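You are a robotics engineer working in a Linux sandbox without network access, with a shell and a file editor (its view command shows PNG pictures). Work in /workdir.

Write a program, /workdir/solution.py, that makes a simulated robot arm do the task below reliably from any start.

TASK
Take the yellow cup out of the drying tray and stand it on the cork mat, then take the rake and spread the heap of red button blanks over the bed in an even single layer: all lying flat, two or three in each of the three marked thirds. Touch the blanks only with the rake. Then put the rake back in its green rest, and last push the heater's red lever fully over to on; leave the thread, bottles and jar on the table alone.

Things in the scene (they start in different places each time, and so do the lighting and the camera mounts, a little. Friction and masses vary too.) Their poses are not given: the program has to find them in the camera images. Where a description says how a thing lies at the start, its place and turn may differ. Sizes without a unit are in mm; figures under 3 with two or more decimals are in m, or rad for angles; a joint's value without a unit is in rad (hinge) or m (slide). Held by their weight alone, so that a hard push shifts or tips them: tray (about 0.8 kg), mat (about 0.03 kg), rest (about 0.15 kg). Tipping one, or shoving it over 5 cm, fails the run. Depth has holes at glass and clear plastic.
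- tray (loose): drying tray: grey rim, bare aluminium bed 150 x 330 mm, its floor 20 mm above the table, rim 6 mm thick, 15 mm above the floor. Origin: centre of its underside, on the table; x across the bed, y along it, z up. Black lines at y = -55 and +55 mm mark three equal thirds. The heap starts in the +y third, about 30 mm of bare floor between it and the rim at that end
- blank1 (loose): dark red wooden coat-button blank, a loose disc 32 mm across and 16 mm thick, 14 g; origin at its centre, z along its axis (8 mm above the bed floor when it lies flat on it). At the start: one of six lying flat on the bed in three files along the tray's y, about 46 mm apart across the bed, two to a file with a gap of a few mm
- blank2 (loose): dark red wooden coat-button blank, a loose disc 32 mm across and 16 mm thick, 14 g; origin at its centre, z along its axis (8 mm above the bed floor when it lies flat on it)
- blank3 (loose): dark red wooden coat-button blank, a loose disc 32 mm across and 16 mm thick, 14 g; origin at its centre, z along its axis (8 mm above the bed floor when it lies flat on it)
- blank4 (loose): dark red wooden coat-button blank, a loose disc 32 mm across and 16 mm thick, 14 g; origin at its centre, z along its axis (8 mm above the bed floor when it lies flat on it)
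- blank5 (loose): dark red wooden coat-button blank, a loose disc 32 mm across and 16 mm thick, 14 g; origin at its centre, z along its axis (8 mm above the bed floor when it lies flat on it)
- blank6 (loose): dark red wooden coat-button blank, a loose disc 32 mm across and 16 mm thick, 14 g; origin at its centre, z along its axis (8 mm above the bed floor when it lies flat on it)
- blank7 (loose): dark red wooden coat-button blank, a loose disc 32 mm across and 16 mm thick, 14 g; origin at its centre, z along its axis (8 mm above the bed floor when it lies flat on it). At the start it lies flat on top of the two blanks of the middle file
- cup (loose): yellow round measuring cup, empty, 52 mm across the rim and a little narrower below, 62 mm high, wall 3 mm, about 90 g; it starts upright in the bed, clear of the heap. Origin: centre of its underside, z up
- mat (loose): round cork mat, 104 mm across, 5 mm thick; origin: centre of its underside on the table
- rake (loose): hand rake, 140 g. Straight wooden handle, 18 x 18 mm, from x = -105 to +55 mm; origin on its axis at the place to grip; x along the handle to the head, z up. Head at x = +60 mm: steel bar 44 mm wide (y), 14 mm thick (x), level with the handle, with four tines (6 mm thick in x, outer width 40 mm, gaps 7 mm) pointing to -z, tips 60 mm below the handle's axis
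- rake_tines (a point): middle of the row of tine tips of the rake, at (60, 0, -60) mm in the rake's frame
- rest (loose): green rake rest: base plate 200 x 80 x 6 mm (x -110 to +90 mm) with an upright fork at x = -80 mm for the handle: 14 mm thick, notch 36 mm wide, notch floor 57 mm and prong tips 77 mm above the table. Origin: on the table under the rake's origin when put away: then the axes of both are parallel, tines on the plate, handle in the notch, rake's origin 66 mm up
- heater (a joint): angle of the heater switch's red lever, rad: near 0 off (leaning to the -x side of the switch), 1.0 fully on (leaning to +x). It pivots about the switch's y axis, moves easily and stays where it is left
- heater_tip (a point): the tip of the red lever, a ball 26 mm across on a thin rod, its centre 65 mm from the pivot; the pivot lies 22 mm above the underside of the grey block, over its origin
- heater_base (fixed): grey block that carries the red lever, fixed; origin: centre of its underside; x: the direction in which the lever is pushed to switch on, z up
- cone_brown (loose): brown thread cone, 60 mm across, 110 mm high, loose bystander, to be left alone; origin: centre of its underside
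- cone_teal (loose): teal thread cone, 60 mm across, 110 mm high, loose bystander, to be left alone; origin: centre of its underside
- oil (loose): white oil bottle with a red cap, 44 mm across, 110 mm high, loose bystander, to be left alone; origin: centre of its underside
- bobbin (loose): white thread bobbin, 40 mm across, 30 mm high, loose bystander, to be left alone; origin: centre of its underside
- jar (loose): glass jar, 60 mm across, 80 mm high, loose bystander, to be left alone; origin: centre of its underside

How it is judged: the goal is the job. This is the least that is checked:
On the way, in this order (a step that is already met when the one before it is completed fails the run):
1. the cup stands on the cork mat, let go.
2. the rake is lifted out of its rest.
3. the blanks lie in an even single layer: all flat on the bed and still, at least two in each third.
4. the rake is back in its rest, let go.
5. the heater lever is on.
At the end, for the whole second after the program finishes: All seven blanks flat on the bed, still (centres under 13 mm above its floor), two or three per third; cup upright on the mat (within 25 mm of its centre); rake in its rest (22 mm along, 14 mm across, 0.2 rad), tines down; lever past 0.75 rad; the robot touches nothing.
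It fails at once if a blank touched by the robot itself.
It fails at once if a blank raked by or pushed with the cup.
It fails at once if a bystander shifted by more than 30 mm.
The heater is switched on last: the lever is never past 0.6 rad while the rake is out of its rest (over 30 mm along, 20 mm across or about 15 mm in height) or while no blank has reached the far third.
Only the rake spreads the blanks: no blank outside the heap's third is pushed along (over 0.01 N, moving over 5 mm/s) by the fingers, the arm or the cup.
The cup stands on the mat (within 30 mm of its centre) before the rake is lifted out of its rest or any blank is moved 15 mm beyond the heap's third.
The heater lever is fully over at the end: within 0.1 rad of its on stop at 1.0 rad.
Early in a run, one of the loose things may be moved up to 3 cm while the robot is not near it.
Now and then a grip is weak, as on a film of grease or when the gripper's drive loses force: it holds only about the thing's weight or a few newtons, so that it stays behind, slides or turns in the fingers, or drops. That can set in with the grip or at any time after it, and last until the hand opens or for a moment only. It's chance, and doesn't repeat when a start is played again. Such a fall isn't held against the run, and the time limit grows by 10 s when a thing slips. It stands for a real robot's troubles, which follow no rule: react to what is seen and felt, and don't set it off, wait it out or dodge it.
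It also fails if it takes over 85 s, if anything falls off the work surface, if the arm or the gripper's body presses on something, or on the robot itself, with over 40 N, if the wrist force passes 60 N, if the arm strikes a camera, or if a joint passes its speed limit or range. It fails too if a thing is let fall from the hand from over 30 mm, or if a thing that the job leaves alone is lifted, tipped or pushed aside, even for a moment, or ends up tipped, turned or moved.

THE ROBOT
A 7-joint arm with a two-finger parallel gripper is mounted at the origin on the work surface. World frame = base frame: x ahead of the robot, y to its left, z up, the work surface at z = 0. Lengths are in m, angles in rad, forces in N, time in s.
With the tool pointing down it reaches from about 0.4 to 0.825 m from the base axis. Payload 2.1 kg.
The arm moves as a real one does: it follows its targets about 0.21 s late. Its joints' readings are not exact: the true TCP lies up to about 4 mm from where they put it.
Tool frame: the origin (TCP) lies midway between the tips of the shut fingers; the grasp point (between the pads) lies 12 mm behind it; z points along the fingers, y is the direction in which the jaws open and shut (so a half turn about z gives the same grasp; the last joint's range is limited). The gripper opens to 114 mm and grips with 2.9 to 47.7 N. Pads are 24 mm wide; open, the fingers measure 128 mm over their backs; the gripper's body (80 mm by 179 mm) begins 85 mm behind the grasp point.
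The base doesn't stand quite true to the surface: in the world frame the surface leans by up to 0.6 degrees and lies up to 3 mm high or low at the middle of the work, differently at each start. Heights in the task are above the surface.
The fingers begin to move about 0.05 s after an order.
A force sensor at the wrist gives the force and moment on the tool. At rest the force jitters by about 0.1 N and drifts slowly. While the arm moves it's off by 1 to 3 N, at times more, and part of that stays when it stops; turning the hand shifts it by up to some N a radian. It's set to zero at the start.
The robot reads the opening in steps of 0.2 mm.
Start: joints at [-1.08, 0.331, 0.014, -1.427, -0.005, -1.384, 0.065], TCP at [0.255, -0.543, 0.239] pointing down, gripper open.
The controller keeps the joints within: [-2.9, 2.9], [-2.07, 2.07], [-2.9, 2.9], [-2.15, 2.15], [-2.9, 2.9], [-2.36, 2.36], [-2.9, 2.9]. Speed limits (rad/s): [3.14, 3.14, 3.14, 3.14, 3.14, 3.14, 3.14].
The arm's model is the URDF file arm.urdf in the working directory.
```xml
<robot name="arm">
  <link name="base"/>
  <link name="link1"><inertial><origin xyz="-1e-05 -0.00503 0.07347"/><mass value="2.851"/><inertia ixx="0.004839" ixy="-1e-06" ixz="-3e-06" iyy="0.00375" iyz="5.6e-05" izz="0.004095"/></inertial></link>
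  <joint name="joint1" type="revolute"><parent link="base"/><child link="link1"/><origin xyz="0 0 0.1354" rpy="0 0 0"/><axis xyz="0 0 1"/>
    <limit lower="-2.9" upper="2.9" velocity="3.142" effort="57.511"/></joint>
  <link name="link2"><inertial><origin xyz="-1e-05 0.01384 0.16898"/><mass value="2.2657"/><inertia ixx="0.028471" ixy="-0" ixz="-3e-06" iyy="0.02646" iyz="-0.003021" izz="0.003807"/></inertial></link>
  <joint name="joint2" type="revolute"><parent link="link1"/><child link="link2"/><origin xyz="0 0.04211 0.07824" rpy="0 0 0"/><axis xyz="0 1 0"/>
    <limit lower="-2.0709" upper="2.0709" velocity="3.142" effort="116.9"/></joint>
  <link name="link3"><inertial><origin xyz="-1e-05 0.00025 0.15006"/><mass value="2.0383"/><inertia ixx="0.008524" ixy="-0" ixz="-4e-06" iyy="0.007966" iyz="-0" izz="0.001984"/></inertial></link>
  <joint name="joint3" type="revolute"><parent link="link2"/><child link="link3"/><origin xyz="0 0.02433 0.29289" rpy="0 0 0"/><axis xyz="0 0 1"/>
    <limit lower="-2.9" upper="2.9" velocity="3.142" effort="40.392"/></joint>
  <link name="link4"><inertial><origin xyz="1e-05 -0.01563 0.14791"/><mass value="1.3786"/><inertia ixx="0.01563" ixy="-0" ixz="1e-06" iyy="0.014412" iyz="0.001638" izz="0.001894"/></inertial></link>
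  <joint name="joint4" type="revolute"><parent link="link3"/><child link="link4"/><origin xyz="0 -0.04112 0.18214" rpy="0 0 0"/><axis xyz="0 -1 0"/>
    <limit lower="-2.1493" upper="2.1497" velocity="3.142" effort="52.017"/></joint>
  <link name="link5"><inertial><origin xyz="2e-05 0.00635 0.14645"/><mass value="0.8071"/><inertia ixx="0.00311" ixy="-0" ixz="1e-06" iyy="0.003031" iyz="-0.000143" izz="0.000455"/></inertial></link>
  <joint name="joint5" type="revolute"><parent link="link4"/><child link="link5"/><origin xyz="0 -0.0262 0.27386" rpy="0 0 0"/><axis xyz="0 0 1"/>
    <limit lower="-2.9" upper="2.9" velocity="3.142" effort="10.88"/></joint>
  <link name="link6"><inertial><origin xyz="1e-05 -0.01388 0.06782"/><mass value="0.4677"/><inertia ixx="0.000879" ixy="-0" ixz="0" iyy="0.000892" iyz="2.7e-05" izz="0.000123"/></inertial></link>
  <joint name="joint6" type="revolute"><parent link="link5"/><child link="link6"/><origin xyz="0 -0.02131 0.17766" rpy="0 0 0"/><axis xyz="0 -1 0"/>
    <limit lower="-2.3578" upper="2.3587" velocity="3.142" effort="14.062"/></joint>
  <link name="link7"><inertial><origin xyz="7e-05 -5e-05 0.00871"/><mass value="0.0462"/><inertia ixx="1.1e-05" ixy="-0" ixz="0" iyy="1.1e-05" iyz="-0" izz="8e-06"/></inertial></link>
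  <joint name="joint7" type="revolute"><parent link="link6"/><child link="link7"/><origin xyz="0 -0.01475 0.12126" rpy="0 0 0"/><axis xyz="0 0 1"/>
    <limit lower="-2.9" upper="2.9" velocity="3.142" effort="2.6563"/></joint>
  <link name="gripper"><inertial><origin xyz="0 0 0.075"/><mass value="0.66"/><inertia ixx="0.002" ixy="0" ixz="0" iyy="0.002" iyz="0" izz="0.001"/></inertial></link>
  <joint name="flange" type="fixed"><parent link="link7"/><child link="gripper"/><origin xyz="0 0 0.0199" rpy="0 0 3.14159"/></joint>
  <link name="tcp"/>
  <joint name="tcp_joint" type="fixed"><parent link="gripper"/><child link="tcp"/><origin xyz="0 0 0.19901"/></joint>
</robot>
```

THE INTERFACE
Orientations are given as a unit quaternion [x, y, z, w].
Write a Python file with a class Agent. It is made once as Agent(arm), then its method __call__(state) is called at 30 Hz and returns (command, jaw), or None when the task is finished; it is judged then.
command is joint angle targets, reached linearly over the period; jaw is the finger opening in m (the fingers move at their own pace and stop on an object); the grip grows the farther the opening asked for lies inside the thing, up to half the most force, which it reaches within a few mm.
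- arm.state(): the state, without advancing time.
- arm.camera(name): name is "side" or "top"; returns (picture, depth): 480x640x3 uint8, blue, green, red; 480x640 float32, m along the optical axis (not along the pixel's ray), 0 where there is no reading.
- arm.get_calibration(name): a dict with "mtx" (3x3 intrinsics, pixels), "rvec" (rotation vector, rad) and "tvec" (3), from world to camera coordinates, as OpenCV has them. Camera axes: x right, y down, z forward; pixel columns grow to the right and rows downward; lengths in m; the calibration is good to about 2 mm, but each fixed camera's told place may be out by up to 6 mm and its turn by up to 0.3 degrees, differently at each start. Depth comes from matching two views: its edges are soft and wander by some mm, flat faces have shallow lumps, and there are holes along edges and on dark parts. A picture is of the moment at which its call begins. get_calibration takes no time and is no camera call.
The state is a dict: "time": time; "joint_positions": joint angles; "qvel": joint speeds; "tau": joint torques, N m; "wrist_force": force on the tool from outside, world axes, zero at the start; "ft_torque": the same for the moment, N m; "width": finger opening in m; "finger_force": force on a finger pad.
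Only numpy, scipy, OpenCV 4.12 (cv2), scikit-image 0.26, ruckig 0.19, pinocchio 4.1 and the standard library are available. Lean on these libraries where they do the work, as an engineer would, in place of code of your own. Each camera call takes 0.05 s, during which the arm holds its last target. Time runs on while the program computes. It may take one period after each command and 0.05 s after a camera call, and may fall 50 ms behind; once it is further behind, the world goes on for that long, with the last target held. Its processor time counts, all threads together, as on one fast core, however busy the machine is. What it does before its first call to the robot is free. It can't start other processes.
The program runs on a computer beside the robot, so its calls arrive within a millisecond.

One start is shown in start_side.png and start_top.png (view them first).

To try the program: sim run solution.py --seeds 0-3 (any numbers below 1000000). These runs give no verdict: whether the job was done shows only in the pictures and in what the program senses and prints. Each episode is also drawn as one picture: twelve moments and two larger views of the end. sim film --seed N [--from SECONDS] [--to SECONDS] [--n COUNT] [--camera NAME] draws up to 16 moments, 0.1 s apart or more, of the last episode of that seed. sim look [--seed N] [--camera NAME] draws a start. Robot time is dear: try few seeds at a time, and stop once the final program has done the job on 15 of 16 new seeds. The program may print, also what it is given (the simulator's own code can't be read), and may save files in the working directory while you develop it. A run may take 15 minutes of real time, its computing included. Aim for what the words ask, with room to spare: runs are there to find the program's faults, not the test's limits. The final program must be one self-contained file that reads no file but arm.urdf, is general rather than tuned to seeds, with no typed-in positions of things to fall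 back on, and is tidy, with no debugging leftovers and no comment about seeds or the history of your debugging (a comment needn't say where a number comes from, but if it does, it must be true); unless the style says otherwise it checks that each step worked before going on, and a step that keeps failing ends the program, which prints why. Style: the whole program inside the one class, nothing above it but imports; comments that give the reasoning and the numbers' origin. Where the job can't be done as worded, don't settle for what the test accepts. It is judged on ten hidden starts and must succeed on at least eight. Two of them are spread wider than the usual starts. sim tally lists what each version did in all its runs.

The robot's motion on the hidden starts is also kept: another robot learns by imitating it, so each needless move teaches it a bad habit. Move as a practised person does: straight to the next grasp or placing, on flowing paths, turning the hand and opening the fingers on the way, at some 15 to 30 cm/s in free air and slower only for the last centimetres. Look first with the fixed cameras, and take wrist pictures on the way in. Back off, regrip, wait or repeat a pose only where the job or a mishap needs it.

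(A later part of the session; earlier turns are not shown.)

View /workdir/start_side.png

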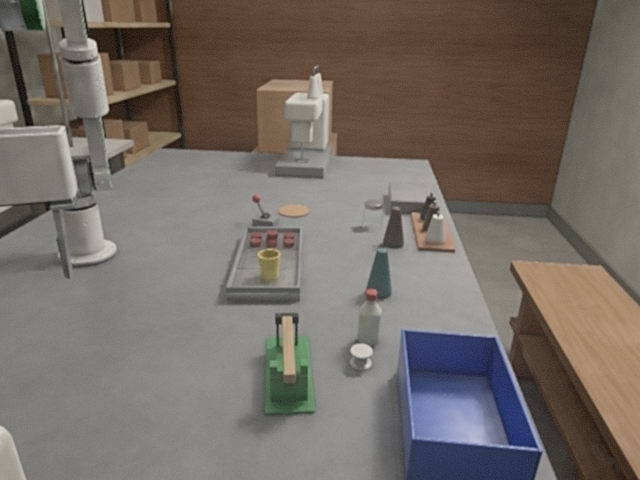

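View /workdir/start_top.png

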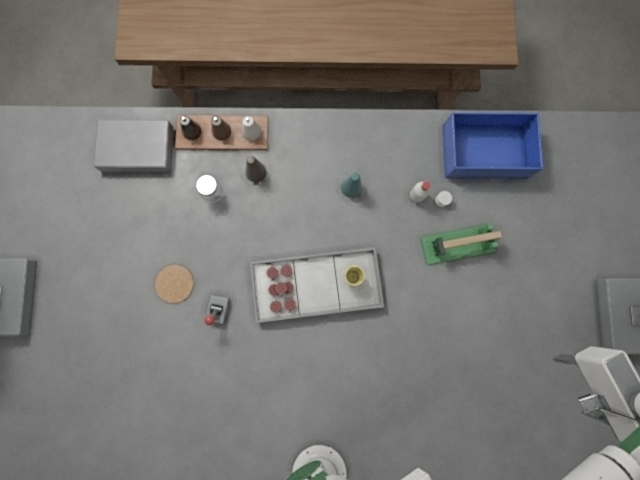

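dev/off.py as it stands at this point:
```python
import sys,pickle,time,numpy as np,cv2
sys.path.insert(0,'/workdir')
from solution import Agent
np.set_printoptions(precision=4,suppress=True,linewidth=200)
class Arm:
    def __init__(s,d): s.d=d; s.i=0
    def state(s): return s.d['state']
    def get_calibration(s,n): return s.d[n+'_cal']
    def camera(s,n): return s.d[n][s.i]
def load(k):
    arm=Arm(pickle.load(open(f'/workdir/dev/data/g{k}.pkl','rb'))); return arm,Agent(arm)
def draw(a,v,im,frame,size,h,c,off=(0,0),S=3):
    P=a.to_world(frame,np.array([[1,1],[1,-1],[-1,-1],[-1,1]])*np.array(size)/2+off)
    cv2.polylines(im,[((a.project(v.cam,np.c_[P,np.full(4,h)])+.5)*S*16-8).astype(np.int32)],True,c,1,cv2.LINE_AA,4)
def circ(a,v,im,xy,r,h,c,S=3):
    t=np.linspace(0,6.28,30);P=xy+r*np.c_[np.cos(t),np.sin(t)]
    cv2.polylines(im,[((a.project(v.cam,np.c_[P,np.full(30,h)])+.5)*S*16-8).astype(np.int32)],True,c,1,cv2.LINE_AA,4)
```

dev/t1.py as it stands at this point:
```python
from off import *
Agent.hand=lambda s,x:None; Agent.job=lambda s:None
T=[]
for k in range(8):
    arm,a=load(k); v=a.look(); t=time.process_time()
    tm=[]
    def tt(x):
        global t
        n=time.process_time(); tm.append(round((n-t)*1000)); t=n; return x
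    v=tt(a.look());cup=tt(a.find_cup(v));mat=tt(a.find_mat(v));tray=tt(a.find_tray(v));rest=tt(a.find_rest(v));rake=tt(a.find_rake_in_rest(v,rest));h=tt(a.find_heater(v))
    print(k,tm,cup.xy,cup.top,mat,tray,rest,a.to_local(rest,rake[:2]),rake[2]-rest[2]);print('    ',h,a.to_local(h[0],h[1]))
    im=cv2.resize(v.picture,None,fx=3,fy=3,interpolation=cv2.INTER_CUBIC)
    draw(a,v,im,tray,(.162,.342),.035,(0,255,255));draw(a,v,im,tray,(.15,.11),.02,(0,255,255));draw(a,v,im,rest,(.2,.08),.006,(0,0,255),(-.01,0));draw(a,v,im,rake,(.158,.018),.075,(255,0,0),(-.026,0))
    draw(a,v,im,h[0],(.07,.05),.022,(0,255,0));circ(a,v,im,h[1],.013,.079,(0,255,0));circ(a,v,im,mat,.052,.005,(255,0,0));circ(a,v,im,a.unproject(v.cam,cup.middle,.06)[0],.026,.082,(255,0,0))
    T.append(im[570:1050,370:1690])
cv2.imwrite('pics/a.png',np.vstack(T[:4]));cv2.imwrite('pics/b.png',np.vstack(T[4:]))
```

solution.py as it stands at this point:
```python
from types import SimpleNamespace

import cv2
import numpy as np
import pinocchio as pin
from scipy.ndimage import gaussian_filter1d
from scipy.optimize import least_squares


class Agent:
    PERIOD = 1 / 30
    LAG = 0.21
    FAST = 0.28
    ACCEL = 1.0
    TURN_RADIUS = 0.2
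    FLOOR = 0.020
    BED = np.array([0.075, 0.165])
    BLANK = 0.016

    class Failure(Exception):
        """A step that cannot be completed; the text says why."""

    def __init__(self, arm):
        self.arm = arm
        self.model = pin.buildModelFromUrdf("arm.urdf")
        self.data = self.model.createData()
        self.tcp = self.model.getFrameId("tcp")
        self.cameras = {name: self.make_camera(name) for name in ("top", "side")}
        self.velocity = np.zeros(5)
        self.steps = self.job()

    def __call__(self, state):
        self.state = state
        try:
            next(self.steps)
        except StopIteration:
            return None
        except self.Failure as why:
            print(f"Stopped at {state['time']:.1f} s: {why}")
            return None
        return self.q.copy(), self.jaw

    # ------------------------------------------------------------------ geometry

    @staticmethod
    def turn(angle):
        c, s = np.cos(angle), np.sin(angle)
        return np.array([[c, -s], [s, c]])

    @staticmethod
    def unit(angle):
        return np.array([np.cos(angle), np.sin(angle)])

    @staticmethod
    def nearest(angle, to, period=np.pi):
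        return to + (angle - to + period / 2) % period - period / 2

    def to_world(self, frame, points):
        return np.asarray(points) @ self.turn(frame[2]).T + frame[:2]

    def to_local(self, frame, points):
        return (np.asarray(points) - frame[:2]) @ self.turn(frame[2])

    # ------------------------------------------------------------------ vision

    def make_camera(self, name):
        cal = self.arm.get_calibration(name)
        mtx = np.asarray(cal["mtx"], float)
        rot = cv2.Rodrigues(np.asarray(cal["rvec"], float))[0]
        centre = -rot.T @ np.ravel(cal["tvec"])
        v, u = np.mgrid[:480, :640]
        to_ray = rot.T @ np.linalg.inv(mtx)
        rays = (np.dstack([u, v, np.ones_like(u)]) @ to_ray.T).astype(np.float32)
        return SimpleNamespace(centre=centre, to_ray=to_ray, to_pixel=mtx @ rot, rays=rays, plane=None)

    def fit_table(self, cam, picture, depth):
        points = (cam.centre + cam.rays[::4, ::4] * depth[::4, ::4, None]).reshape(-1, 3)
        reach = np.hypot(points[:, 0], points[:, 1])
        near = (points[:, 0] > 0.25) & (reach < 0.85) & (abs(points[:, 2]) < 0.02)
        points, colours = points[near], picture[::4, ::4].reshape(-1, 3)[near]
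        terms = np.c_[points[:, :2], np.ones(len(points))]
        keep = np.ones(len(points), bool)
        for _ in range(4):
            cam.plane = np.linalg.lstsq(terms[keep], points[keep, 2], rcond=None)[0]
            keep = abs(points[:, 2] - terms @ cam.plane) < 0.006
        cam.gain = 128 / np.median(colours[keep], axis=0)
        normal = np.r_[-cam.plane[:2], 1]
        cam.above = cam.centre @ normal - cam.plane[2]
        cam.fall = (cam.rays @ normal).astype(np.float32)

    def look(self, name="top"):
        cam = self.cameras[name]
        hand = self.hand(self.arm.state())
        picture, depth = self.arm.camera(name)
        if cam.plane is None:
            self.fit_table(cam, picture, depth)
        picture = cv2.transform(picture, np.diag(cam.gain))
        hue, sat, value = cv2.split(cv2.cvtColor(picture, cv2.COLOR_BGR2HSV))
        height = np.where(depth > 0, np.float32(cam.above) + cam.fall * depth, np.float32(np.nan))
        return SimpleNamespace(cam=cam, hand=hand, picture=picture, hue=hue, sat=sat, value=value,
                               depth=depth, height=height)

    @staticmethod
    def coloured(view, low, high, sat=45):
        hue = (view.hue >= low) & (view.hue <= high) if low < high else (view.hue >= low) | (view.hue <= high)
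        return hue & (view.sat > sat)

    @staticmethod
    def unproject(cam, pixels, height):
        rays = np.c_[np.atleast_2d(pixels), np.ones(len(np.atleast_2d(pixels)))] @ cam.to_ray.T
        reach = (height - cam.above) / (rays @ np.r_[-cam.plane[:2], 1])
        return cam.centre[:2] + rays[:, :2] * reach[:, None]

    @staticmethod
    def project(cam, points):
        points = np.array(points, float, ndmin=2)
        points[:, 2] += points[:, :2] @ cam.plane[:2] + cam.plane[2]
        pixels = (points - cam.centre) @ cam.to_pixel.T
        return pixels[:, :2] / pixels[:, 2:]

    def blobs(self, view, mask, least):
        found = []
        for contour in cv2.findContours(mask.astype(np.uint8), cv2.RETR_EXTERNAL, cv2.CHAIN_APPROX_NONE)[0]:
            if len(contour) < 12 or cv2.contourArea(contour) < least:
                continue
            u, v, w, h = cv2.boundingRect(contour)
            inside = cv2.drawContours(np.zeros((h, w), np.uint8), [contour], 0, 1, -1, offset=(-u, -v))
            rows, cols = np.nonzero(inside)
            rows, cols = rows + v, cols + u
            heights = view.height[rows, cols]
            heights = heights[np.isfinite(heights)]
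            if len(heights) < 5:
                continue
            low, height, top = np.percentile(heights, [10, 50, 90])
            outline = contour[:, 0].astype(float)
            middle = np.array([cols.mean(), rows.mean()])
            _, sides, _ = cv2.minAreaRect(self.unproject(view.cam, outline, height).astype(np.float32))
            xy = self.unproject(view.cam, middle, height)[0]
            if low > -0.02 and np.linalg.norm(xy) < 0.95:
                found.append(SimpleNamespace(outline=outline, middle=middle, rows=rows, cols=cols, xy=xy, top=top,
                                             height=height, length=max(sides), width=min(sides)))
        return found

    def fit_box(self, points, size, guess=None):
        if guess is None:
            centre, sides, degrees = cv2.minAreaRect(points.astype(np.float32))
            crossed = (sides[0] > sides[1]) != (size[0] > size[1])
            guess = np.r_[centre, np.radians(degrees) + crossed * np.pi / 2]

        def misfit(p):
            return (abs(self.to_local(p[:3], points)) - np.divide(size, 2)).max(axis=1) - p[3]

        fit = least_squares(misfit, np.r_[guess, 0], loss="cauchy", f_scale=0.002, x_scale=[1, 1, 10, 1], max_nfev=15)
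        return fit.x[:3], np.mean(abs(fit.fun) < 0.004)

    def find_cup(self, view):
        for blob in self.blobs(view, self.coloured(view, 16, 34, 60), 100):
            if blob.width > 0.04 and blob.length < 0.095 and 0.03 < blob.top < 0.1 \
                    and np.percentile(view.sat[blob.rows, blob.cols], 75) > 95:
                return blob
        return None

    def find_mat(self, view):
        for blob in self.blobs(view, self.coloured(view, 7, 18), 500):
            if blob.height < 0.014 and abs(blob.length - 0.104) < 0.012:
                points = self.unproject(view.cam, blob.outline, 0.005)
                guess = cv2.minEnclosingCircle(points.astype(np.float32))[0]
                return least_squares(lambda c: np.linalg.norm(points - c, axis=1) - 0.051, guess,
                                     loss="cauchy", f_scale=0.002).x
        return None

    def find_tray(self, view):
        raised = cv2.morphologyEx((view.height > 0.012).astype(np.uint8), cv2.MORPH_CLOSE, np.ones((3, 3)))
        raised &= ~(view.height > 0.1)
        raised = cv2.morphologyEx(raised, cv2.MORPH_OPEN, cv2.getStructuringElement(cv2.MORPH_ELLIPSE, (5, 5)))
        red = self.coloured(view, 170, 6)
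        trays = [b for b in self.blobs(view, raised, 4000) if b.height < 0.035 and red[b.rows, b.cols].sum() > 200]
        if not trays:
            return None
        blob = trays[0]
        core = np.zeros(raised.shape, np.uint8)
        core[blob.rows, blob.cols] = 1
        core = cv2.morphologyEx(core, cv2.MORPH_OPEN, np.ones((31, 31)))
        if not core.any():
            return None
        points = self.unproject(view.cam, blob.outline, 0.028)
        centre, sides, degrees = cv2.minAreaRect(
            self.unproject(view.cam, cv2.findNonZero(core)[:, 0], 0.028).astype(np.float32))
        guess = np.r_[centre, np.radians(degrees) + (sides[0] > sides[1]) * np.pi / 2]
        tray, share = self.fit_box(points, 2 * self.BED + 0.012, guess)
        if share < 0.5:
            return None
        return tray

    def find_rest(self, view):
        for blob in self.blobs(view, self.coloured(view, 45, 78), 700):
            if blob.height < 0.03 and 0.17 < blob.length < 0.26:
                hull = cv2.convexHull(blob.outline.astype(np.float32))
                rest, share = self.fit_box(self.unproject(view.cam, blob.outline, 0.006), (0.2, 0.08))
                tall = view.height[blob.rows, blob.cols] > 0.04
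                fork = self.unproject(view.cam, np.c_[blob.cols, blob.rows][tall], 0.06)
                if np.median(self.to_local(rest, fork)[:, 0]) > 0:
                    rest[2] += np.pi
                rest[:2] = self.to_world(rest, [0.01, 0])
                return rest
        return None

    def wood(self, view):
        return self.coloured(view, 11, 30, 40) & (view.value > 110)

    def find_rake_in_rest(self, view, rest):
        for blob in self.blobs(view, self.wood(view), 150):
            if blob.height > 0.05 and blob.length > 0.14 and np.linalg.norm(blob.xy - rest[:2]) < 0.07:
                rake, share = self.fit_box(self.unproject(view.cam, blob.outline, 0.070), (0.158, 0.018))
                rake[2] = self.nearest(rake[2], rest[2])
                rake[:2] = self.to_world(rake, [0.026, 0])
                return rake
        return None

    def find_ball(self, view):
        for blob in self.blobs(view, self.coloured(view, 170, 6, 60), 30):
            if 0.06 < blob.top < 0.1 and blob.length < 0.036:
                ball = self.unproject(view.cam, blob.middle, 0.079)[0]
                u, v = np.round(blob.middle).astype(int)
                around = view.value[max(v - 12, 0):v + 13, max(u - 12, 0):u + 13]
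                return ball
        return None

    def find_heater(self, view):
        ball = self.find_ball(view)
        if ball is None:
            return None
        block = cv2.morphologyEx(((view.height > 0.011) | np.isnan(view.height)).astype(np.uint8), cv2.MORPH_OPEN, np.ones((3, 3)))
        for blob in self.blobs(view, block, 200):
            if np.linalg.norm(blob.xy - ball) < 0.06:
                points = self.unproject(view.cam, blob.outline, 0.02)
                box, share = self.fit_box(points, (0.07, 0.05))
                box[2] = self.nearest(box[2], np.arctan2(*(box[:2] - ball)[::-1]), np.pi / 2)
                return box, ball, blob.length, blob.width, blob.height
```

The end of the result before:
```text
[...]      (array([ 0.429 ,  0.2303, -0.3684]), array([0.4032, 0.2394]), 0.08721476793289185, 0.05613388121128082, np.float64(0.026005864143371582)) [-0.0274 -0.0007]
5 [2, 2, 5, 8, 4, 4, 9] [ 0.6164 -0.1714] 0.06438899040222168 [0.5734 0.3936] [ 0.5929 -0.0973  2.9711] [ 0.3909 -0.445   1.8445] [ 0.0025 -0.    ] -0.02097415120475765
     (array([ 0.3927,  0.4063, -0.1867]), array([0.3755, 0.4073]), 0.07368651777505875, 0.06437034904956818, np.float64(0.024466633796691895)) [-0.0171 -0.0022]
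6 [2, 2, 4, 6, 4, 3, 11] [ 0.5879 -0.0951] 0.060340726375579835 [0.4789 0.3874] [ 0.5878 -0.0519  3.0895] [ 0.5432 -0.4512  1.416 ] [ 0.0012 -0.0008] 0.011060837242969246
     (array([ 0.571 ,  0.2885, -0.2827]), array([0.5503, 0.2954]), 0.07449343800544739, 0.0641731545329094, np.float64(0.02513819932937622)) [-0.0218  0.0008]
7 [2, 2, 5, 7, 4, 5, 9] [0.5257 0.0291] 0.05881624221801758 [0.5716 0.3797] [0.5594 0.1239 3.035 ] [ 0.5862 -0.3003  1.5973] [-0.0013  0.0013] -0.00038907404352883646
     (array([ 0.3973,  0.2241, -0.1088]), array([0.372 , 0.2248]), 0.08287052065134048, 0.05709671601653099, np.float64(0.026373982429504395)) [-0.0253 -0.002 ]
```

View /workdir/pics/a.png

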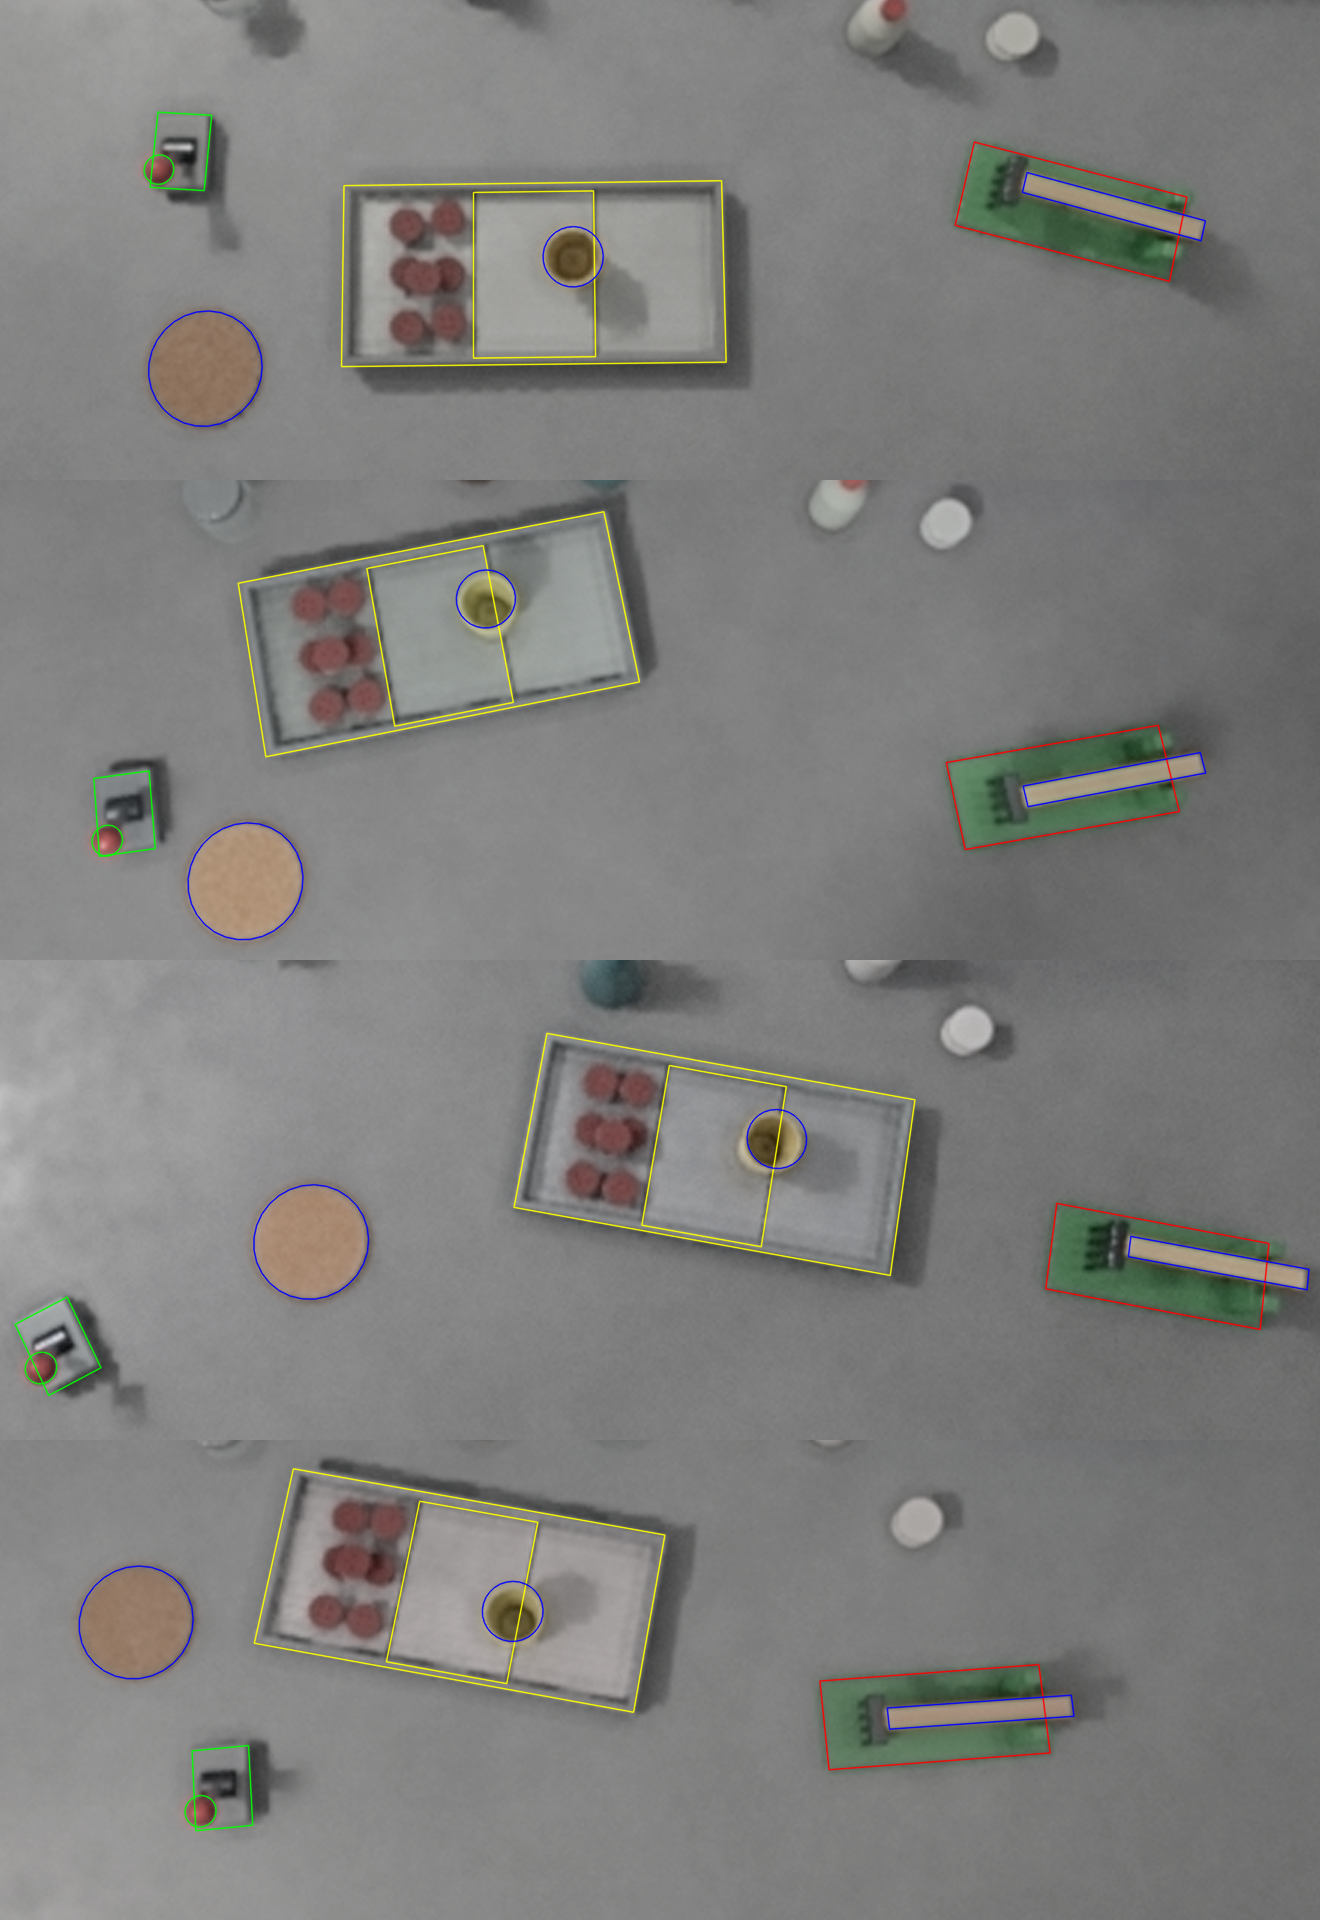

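```bash
cd /workdir; python3 - <<'E'
s=open('solution.py').read()
a=s.index('    def find_cup'); b=s.index('    def find_mat')
s=s[:a]+'''    def overhead(self, view, layer, frame, half, height):
        """Resample a layer of the view to 1 mm cells on a level rectangle: rows along the frame's x."""
        n = np.round(2000 * np.asarray(half)).astype(int)
        signs = np.array([[-1, -1], [1, -1], [1, 1], [-1, 1]])
        pixels = self.project(view.cam, np.c_[self.to_world(frame, signs * half), np.full(4, height)])
        warp = cv2.getPerspectiveTransform(np.float32((signs + 1) / 2 * n)[:, ::-1].copy(), np.float32(pixels))
        return cv2.warpPerspective(np.float32(layer), warp, (n[1] + 1, n[0] + 1),
                                   flags=cv2.INTER_LINEAR | cv2.WARP_INVERSE_MAP)

    def find_cup(self, view):
        for blob in self.blobs(view, self.coloured(view, 16, 34, 35), 100):
            if blob.width > 0.04 and blob.length < 0.095 and 0.03 < blob.top < 0.1 \\
                    and np.percentile(view.sat[blob.rows, blob.cols], 75) > 95:
                return blob
        return None

    def align_with_lines(self, view, tray):
        grey = cv2.GaussianBlur(self.overhead(view, view.value, tray, [0.068, 0.075], self.FLOOR), (0, 0), 1.5)
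        dark = np.clip(np.minimum(np.roll(grey, 7, 1), np.roll(grey, -7, 1)) - grey, 0, 25)
        across = np.arange(-68, 69)
        shifts, slopes = np.meshgrid(np.arange(-6, 6.1, 0.5), np.arange(-0.04, 0.041, 0.002))
        along = 75 + shifts.ravel()[:, None] + slopes.ravel()[:, None] * across
        rows = np.float32(np.broadcast_to(across + 68, along.shape))
        score = sum(cv2.remap(dark, np.float32(along + y), rows, cv2.INTER_LINEAR).sum(axis=1) for y in (-55, 55))
        best = score.argmax()
        return np.r_[self.to_world(tray, [0, shifts.flat[best] / 1000]), tray[2] + slopes.flat[best]]

    def find_blanks(self, view, tray):
        half = self.BED + 0.01
        blue, green, red = cv2.split(np.float32(view.picture))
        redness = self.overhead(view, red - np.maximum(green, blue), tray, half, 0.029)
        height = self.overhead(view, cv2.medianBlur(np.nan_to_num(view.height, nan=0.03), 3), tray, half, 0.036)
        height = cv2.GaussianBlur(height, (0, 0), 3)
        mask = redness > max(0.5 * np.percentile(redness, 95), 10)
        inside = cv2.distanceTransform(np.uint8(mask), cv2.DIST_L2, cv2.DIST_MASK_PRECISE)
        disc = np.float32(cv2.getStructuringElement(cv2.MORPH_ELLIPSE, (33, 33)))
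        disc /= disc.sum()
        cells = np.dstack(np.mgrid[:mask.shape[0], :mask.shape[1]]) / 1000 - half
        left = np.float32(mask)
        found = []
        top = np.unravel_index(np.argmax(height * mask), mask.shape)
        raised = []
        if height[top] > 0.045:
            near = (np.linalg.norm(cells - cells[top], axis=2) < 0.02) & (height > 0.044)
            raised.append(cells[near].mean(axis=0))
        spill = cv2.filter2D(np.float32(~mask), -1, disc)
        while len(found) < 7 - len(raised):
            gain = cv2.filter2D(left, -1, disc) - 0.5 * spill
            gain[inside < 11] = 0
            at = np.unravel_index(gain.argmax(), gain.shape)
            if gain[at] < 0.4:
                break
            found.append(cells[at])
            cv2.circle(left, at[::-1], 16, 0, -1)
        return np.array(found), raised, height[top], mask

'''+s[b:]
s=s.replace('''            return None
        return tray
''','''            return None
        return self.align_with_lines(view, tray)
''')
open('solution.py','w').write(s)
E
cat > dev/t2.py <<'E'
from off import *
Agent.hand=lambda s,x:None; Agent.job=lambda s:None
T=[]
for k in range(8):
    arm,a=load(k); v=a.look()
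    tray=a.find_tray(v); t=time.process_time(); B,R,h,mask=a.find_blanks(v,tray); t=time.process_time()-t
    print(k,round(t*1000),tray,h,(B*1000).round().tolist(),np.array(R)*1000)
    cup=a.find_cup(v)
    im=cv2.resize(v.picture,None,fx=6,fy=6,interpolation=cv2.INTER_CUBIC)
    draw(a,v,im,tray,(.162,.342),.035,(0,255,255),S=6);draw(a,v,im,tray,(.15,.11),.02,(0,255,255),S=6)
    for b in B: circ(a,v,im,a.to_world(tray,b),.016,.036,(0,255,0),6)
    for b in R: circ(a,v,im,a.to_world(tray,b),.016,.052,(255,255,0),6)
    circ(a,v,im,a.unproject(v.cam,cup.middle,.062)[0],.026,.082,(255,0,0),6)
    u,w=(a.project(v.cam,np.r_[tray[:2],.03])[0]*6).astype(int)
    T.append(cv2.convertScaleAbs(im[w-240:w+240,u-450:u+450],alpha=1.4))
cv2.imwrite('pics/a.png',np.vstack([np.hstack(T[i:i+2]) for i in (0,2,4,6)]))
E
OMP_NUM_THREADS=1 python3 dev/t2.py
```

View /workdir/pics/a.png

```text
0 34 [0.4757 0.0691 0.0349] 0.054800417 [[-43.0, 77.0], [-4.0, 99.0], [7.0, -36.0], [45.0, 115.0], [50.0, 79.0], [-47.0, 114.0]] [[ 24.1634 -21.7772]]
1 28 [0.6079 0.1472 0.1792] 0.05474429 [[-44.0, 77.0], [-1.0, 99.0], [49.0, 112.0], [50.0, 79.0], [-46.0, 113.0], [-1.0, 78.0]] [[ -0.6179 100.4928]]
2 27 [ 0.5744 -0.1178  2.9795] 0.05976076 [[-47.0, -113.0], [-46.0, -80.0], [-2.0, -89.0], [44.0, -114.0], [46.0, -79.0], [-1.0, -114.0]] [[-27.8949  61.6717]]
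3 23 [0.612  0.1103 2.9546] 0.050442096 [[-51.0, -78.0], [-48.0, -113.0], [-12.0, -106.0], [41.0, -117.0], [42.0, -81.0], [-4.0, -77.0]] [[  -4.3683 -100.6354]]
4 26 [0.583  0.1377 3.0592] 0.060612734 [[-49.0, -80.0], [-9.0, -98.0], [-49.0, -112.0], [47.0, -80.0], [47.0, -113.0], [-1.0, -78.0]] [[-19.7804  66.6887]]
5 25 [ 0.5929 -0.0973  2.9711] 0.063089155 [[-51.0, -116.0], [-50.0, -78.0], [-47.0, 71.0], [-7.0, -82.0], [-3.0, -116.0], [40.0, -80.0]] [[-51.0839  70.1915]]
6 24 [ 0.5877 -0.0529  3.0895] 0.058557197 [[-48.0, -113.0], [-48.0, -80.0], [0.0, -101.0], [44.0, -78.0], [42.0, -114.0], [3.0, -78.0]] [[-18.5242  45.4855]]
Traceback (most recent call last):
  File "/workdir/dev/t2.py", line 13, in <module>
    circ(a,v,im,a.unproject(v.cam,cup.middle,.062)[0],.026,.082,(255,0,0),6)
                                  ^^^^^^^^^^
AttributeError: 'NoneType' object has no attribute 'middle'
```

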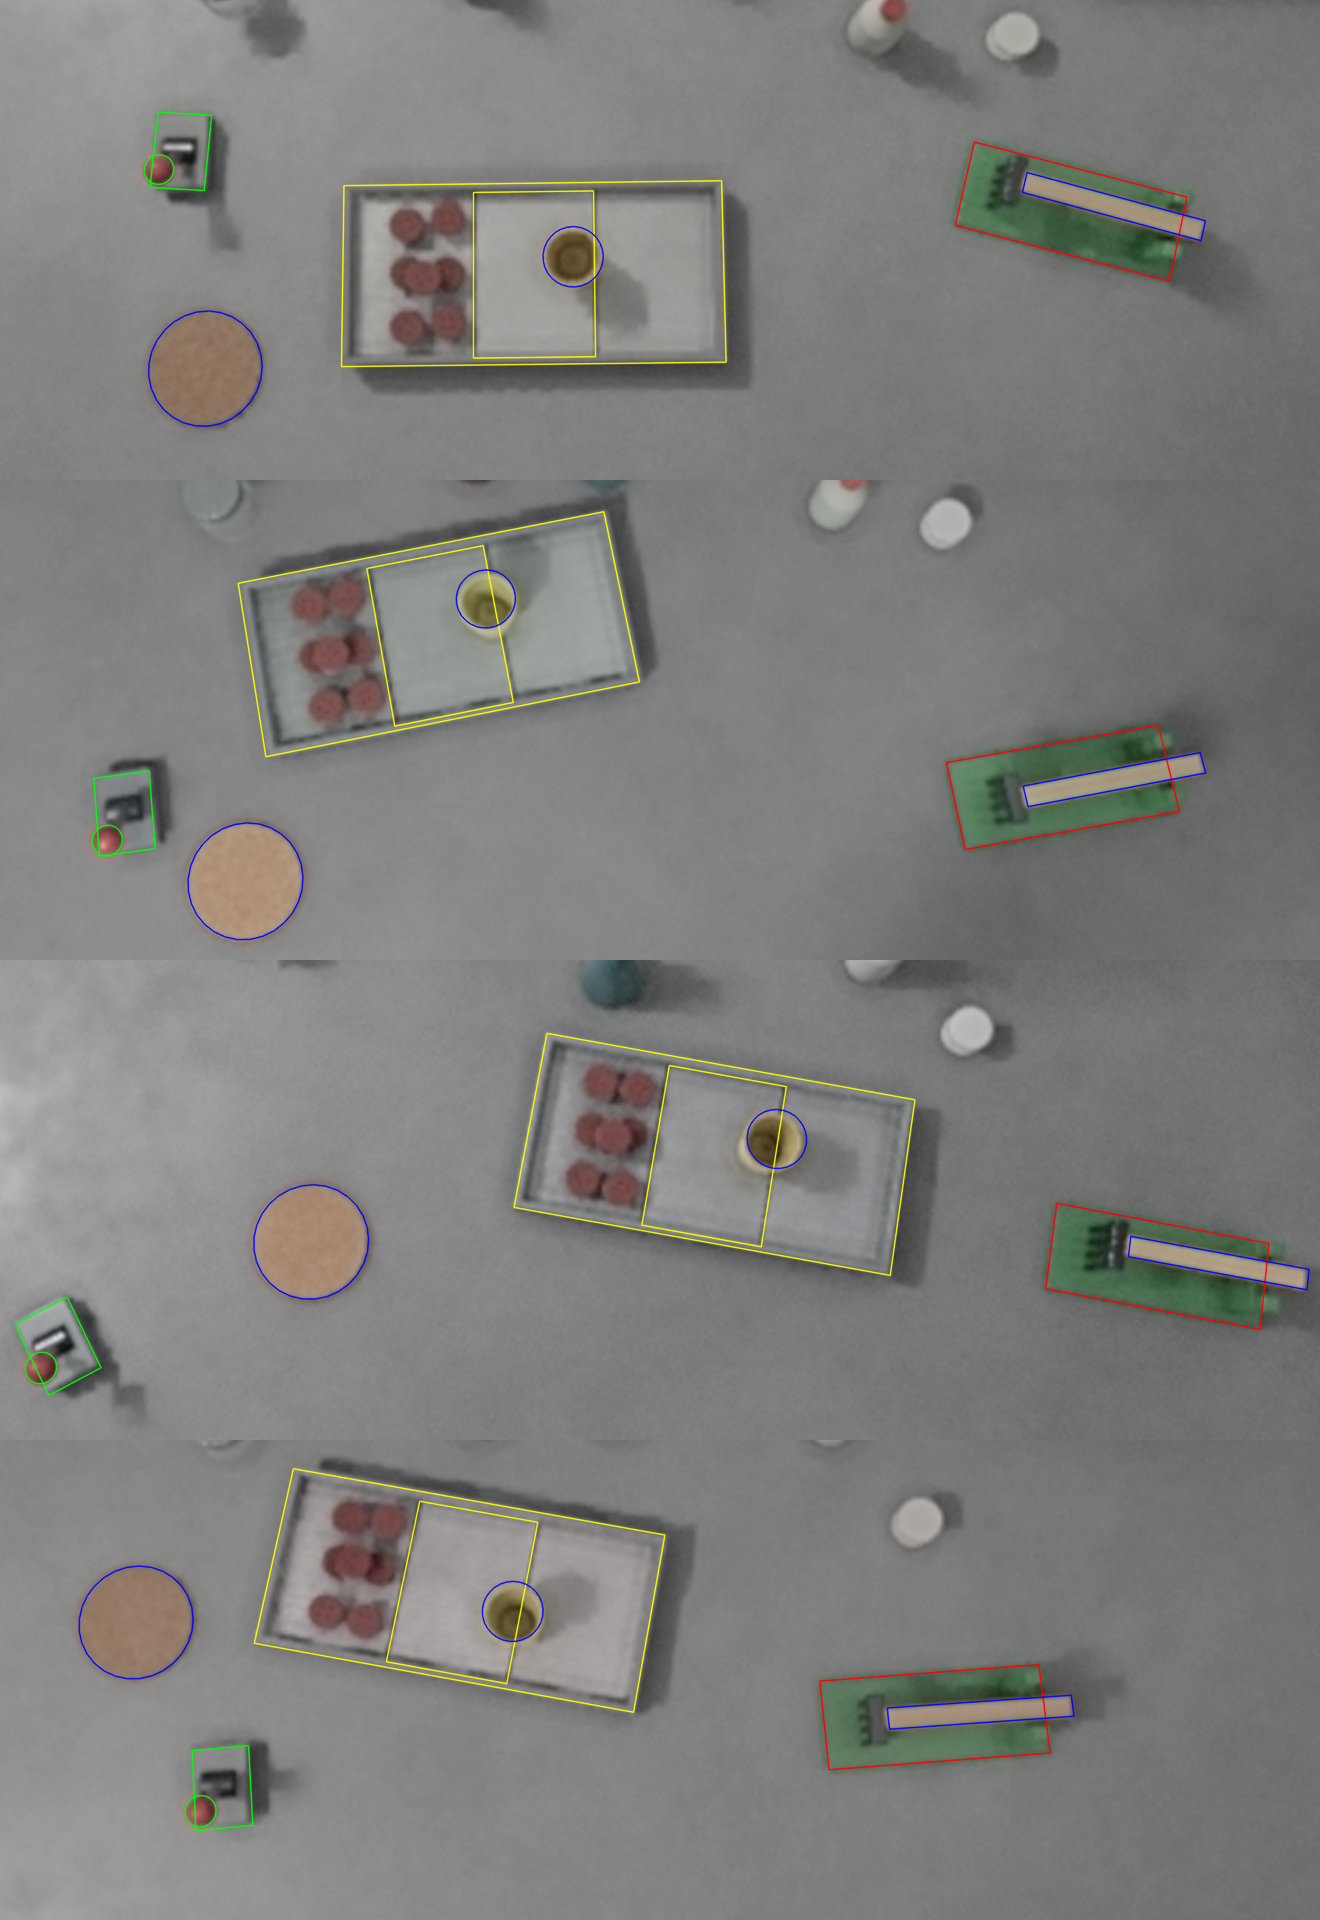

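```bash
cd /workdir; python3 - <<'E'
s=open('solution.py').read()
a=s.index('    def find_blanks'); b=s.index('    def find_mat')
s=s[:a]+'''    def find_blanks(self, view, tray):
        half = self.BED + 0.01
        redness = self.overhead(view, np.float32(view.picture) @ np.float32([0.5, -1.5, 1]), tray, half, 0.029)
        height = self.overhead(view, np.nan_to_num(view.height, nan=0.03), tray, half, 0.036)
        height = cv2.GaussianBlur(height, (0, 0), 3)
        mask = redness > max(0.5 * np.percentile(redness, 95), 10)
        cells = np.dstack(np.mgrid[:mask.shape[0], :mask.shape[1]]) / 1000 - half
        disc = np.float32(cv2.getStructuringElement(cv2.MORPH_ELLIPSE, (33, 33)))
        disc /= disc.sum()
        filled = cv2.filter2D(np.float32(mask), -1, disc)
        left = np.float32(mask)
        raised, flat = [], []
        tall = np.uint8(mask & (height > 0.0435))
        count, _, stats, centres = cv2.connectedComponentsWithStats(tall)
        for i in range(1, count):
            if stats[i, cv2.CC_STAT_AREA] > 40:
                raised.append(centres[i][::-1] / 1000 - half)
                cv2.circle(left, np.round(centres[i]).astype(int), 16, 0, -1)
        free = np.uint8(filled > 0.8)
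        while len(flat) + len(raised) < 7:
            gain = (cv2.filter2D(left, -1, disc) + filled - 1) * free
            at = np.unravel_index(gain.argmax(), gain.shape)
            if gain[at] < 0.2:
                break
            flat.append(cells[at])
            cv2.circle(left, at[::-1], 16, 0, -1)
            cv2.circle(free, at[::-1], 26, 0, -1)
        centres = np.array(flat + raised).reshape(-1, 2)
        edge = cells[mask & ~cv2.erode(np.uint8(mask), None).astype(bool)]
        for _ in range(8):
            offsets = edge[:, None] - centres
            distance = np.linalg.norm(offsets, axis=2)
            owner = distance.argmin(axis=1)
            radius = np.median(distance.min(axis=1))
            for i in range(len(flat)):
                mine = (owner == i) & (abs(distance[:, i] - radius) < 0.004)
                normals = offsets[mine, i] / distance[mine, i, None]
                centres[i] += np.linalg.solve(normals.T @ normals + np.eye(2), normals.T @ (distance[mine, i] - radius))
        return centres[:len(flat)], raised, (radius,[round(float(height[np.linalg.norm(cells-c,axis=2)<.011].mean()*1000),1) for c in centres]), mask

'''+s[b:]
s=s.replace("np.percentile(view.sat[blob.rows, blob.cols], 75) > 95","np.percentile(view.sat[blob.rows, blob.cols], 90) > 90")
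s=s.replace("""        return self.align_with_lines(view, tray)
""","""        rows, cols = blob.rows[red[blob.rows, blob.cols]], blob.cols[red[blob.rows, blob.cols]]
        heap = self.unproject(view.cam, [cols.mean(), rows.mean()], 0.03)[0]
        if self.to_local(tray, heap)[1] < 0:
            tray[2] += np.pi
        return self.align_with_lines(view, tray)
""")
open('solution.py','w').write(s)
E
OMP_NUM_THREADS=1 python3 dev/t2.py; python3 - <<'E'
import sys; sys.path.insert(0,'/workdir/dev')
from off import *
Agent.hand=lambda s,x:None; Agent.job=lambda s:None
arm,a=load(7); v=a.look()
for b in a.blobs(v,a.coloured(v,16,34,35),100): print(b.xy,b.length,b.width,b.top,np.percentile(v.sat[b.rows,b.cols],[50,75,90]))
E
```

View /workdir/pics/a.png

```text
0 39 [0.4757 0.0691 0.0349] (np.float64(0.01631499910386406), [36.2, 33.3, 34.8, 33.7, 38.7, 40.4, 49.8]) [[-43.0, 78.0], [50.0, 79.0], [45.0, 115.0], [-47.0, 114.0], [0.0, 80.0], [1.0, 113.0]] [[-4.2227 98.684 ]]
1 36 [0.6079 0.1472 0.1792] (np.float64(0.016306497247739714), [33.6, 32.5, 31.4, 32.3, 40.9, 47.5, 52.7]) [[-44.0, 77.0], [49.0, 112.0], [50.0, 79.0], [-46.0, 112.0], [-1.0, 79.0], [1.0, 113.0]] [[ -0.697 100.601]]
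2 36 [ 0.5744 -0.1178  6.1211] (np.float64(0.016915079994925565), [34.4, 34.4, 32.5, 34.4, 39.7, 40.1, 49.3]) [[-46.0, 79.0], [-44.0, 113.0], [46.0, 80.0], [46.0, 113.0], [1.0, 113.0], [4.0, 82.0]] [[-2.2113 95.8251]]
3 39 [0.612  0.1103 6.0962] (np.float64(0.017539203047821382), [35.6, 34.8, 35.7, 33.8, 37.9, 44.3, 49.1]) [[-43.0, 81.0], [-41.0, 115.0], [46.0, 112.0], [49.0, 78.0], [4.0, 79.0], [6.0, 112.0]] [[  4.4064 100.6472]]
4 37 [0.583  0.1377 6.2008] (np.float64(0.016070552392016768), [36.9, 36.1, 31.2, 30.8, 39.1, 41.8, 50.1]) [[49.0, 79.0], [49.0, 112.0], [-47.0, 80.0], [-47.0, 113.0], [1.0, 79.0], [2.0, 114.0]] [[ 8.6562 97.7823]]
5 40 [ 0.5929 -0.0973  6.1127] (np.float64(0.018625072451447133), [33.0, 33.8, 35.2, 36.1, 40.4, 43.6, 52.1]) [[-43.0, 113.0], [-42.0, 79.0], [48.0, 79.0], [49.0, 115.0], [2.0, 114.0], [5.0, 80.0]] [[ 2.867  94.4559]]
6 38 [ 0.5877 -0.0529  6.2311] (np.float64(0.017355289475705075), [33.7, 33.3, 34.4, 31.8, 41.5, 43.5, 50.5]) [[-44.0, 78.0], [-42.0, 114.0], [47.0, 113.0], [48.0, 80.0], [-3.0, 114.0], [-2.0, 79.0]] [[-3.7407 95.7521]]
7 38 [0.5593 0.1229 6.1766] (np.float64(0.01622645625202312), [35.0, 33.1, 36.3, 36.6, 38.3, 43.6, 51.3]) [[-46.0, 115.0], [-43.0, 79.0], [44.0, 80.0], [45.0, 112.0], [5.0, 80.0], [1.0, 113.0]] [[ 2.4961 98.775 ]]
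[0.5231 0.0282] 0.05584194138646126 0.05307428538799286 0.05829042196273804 [111. 126. 135.]
[ 0.5852 -0.3285] 0.1628822237253189 0.020933734253048897 0.07628906965255737 [62. 65. 68.]
```

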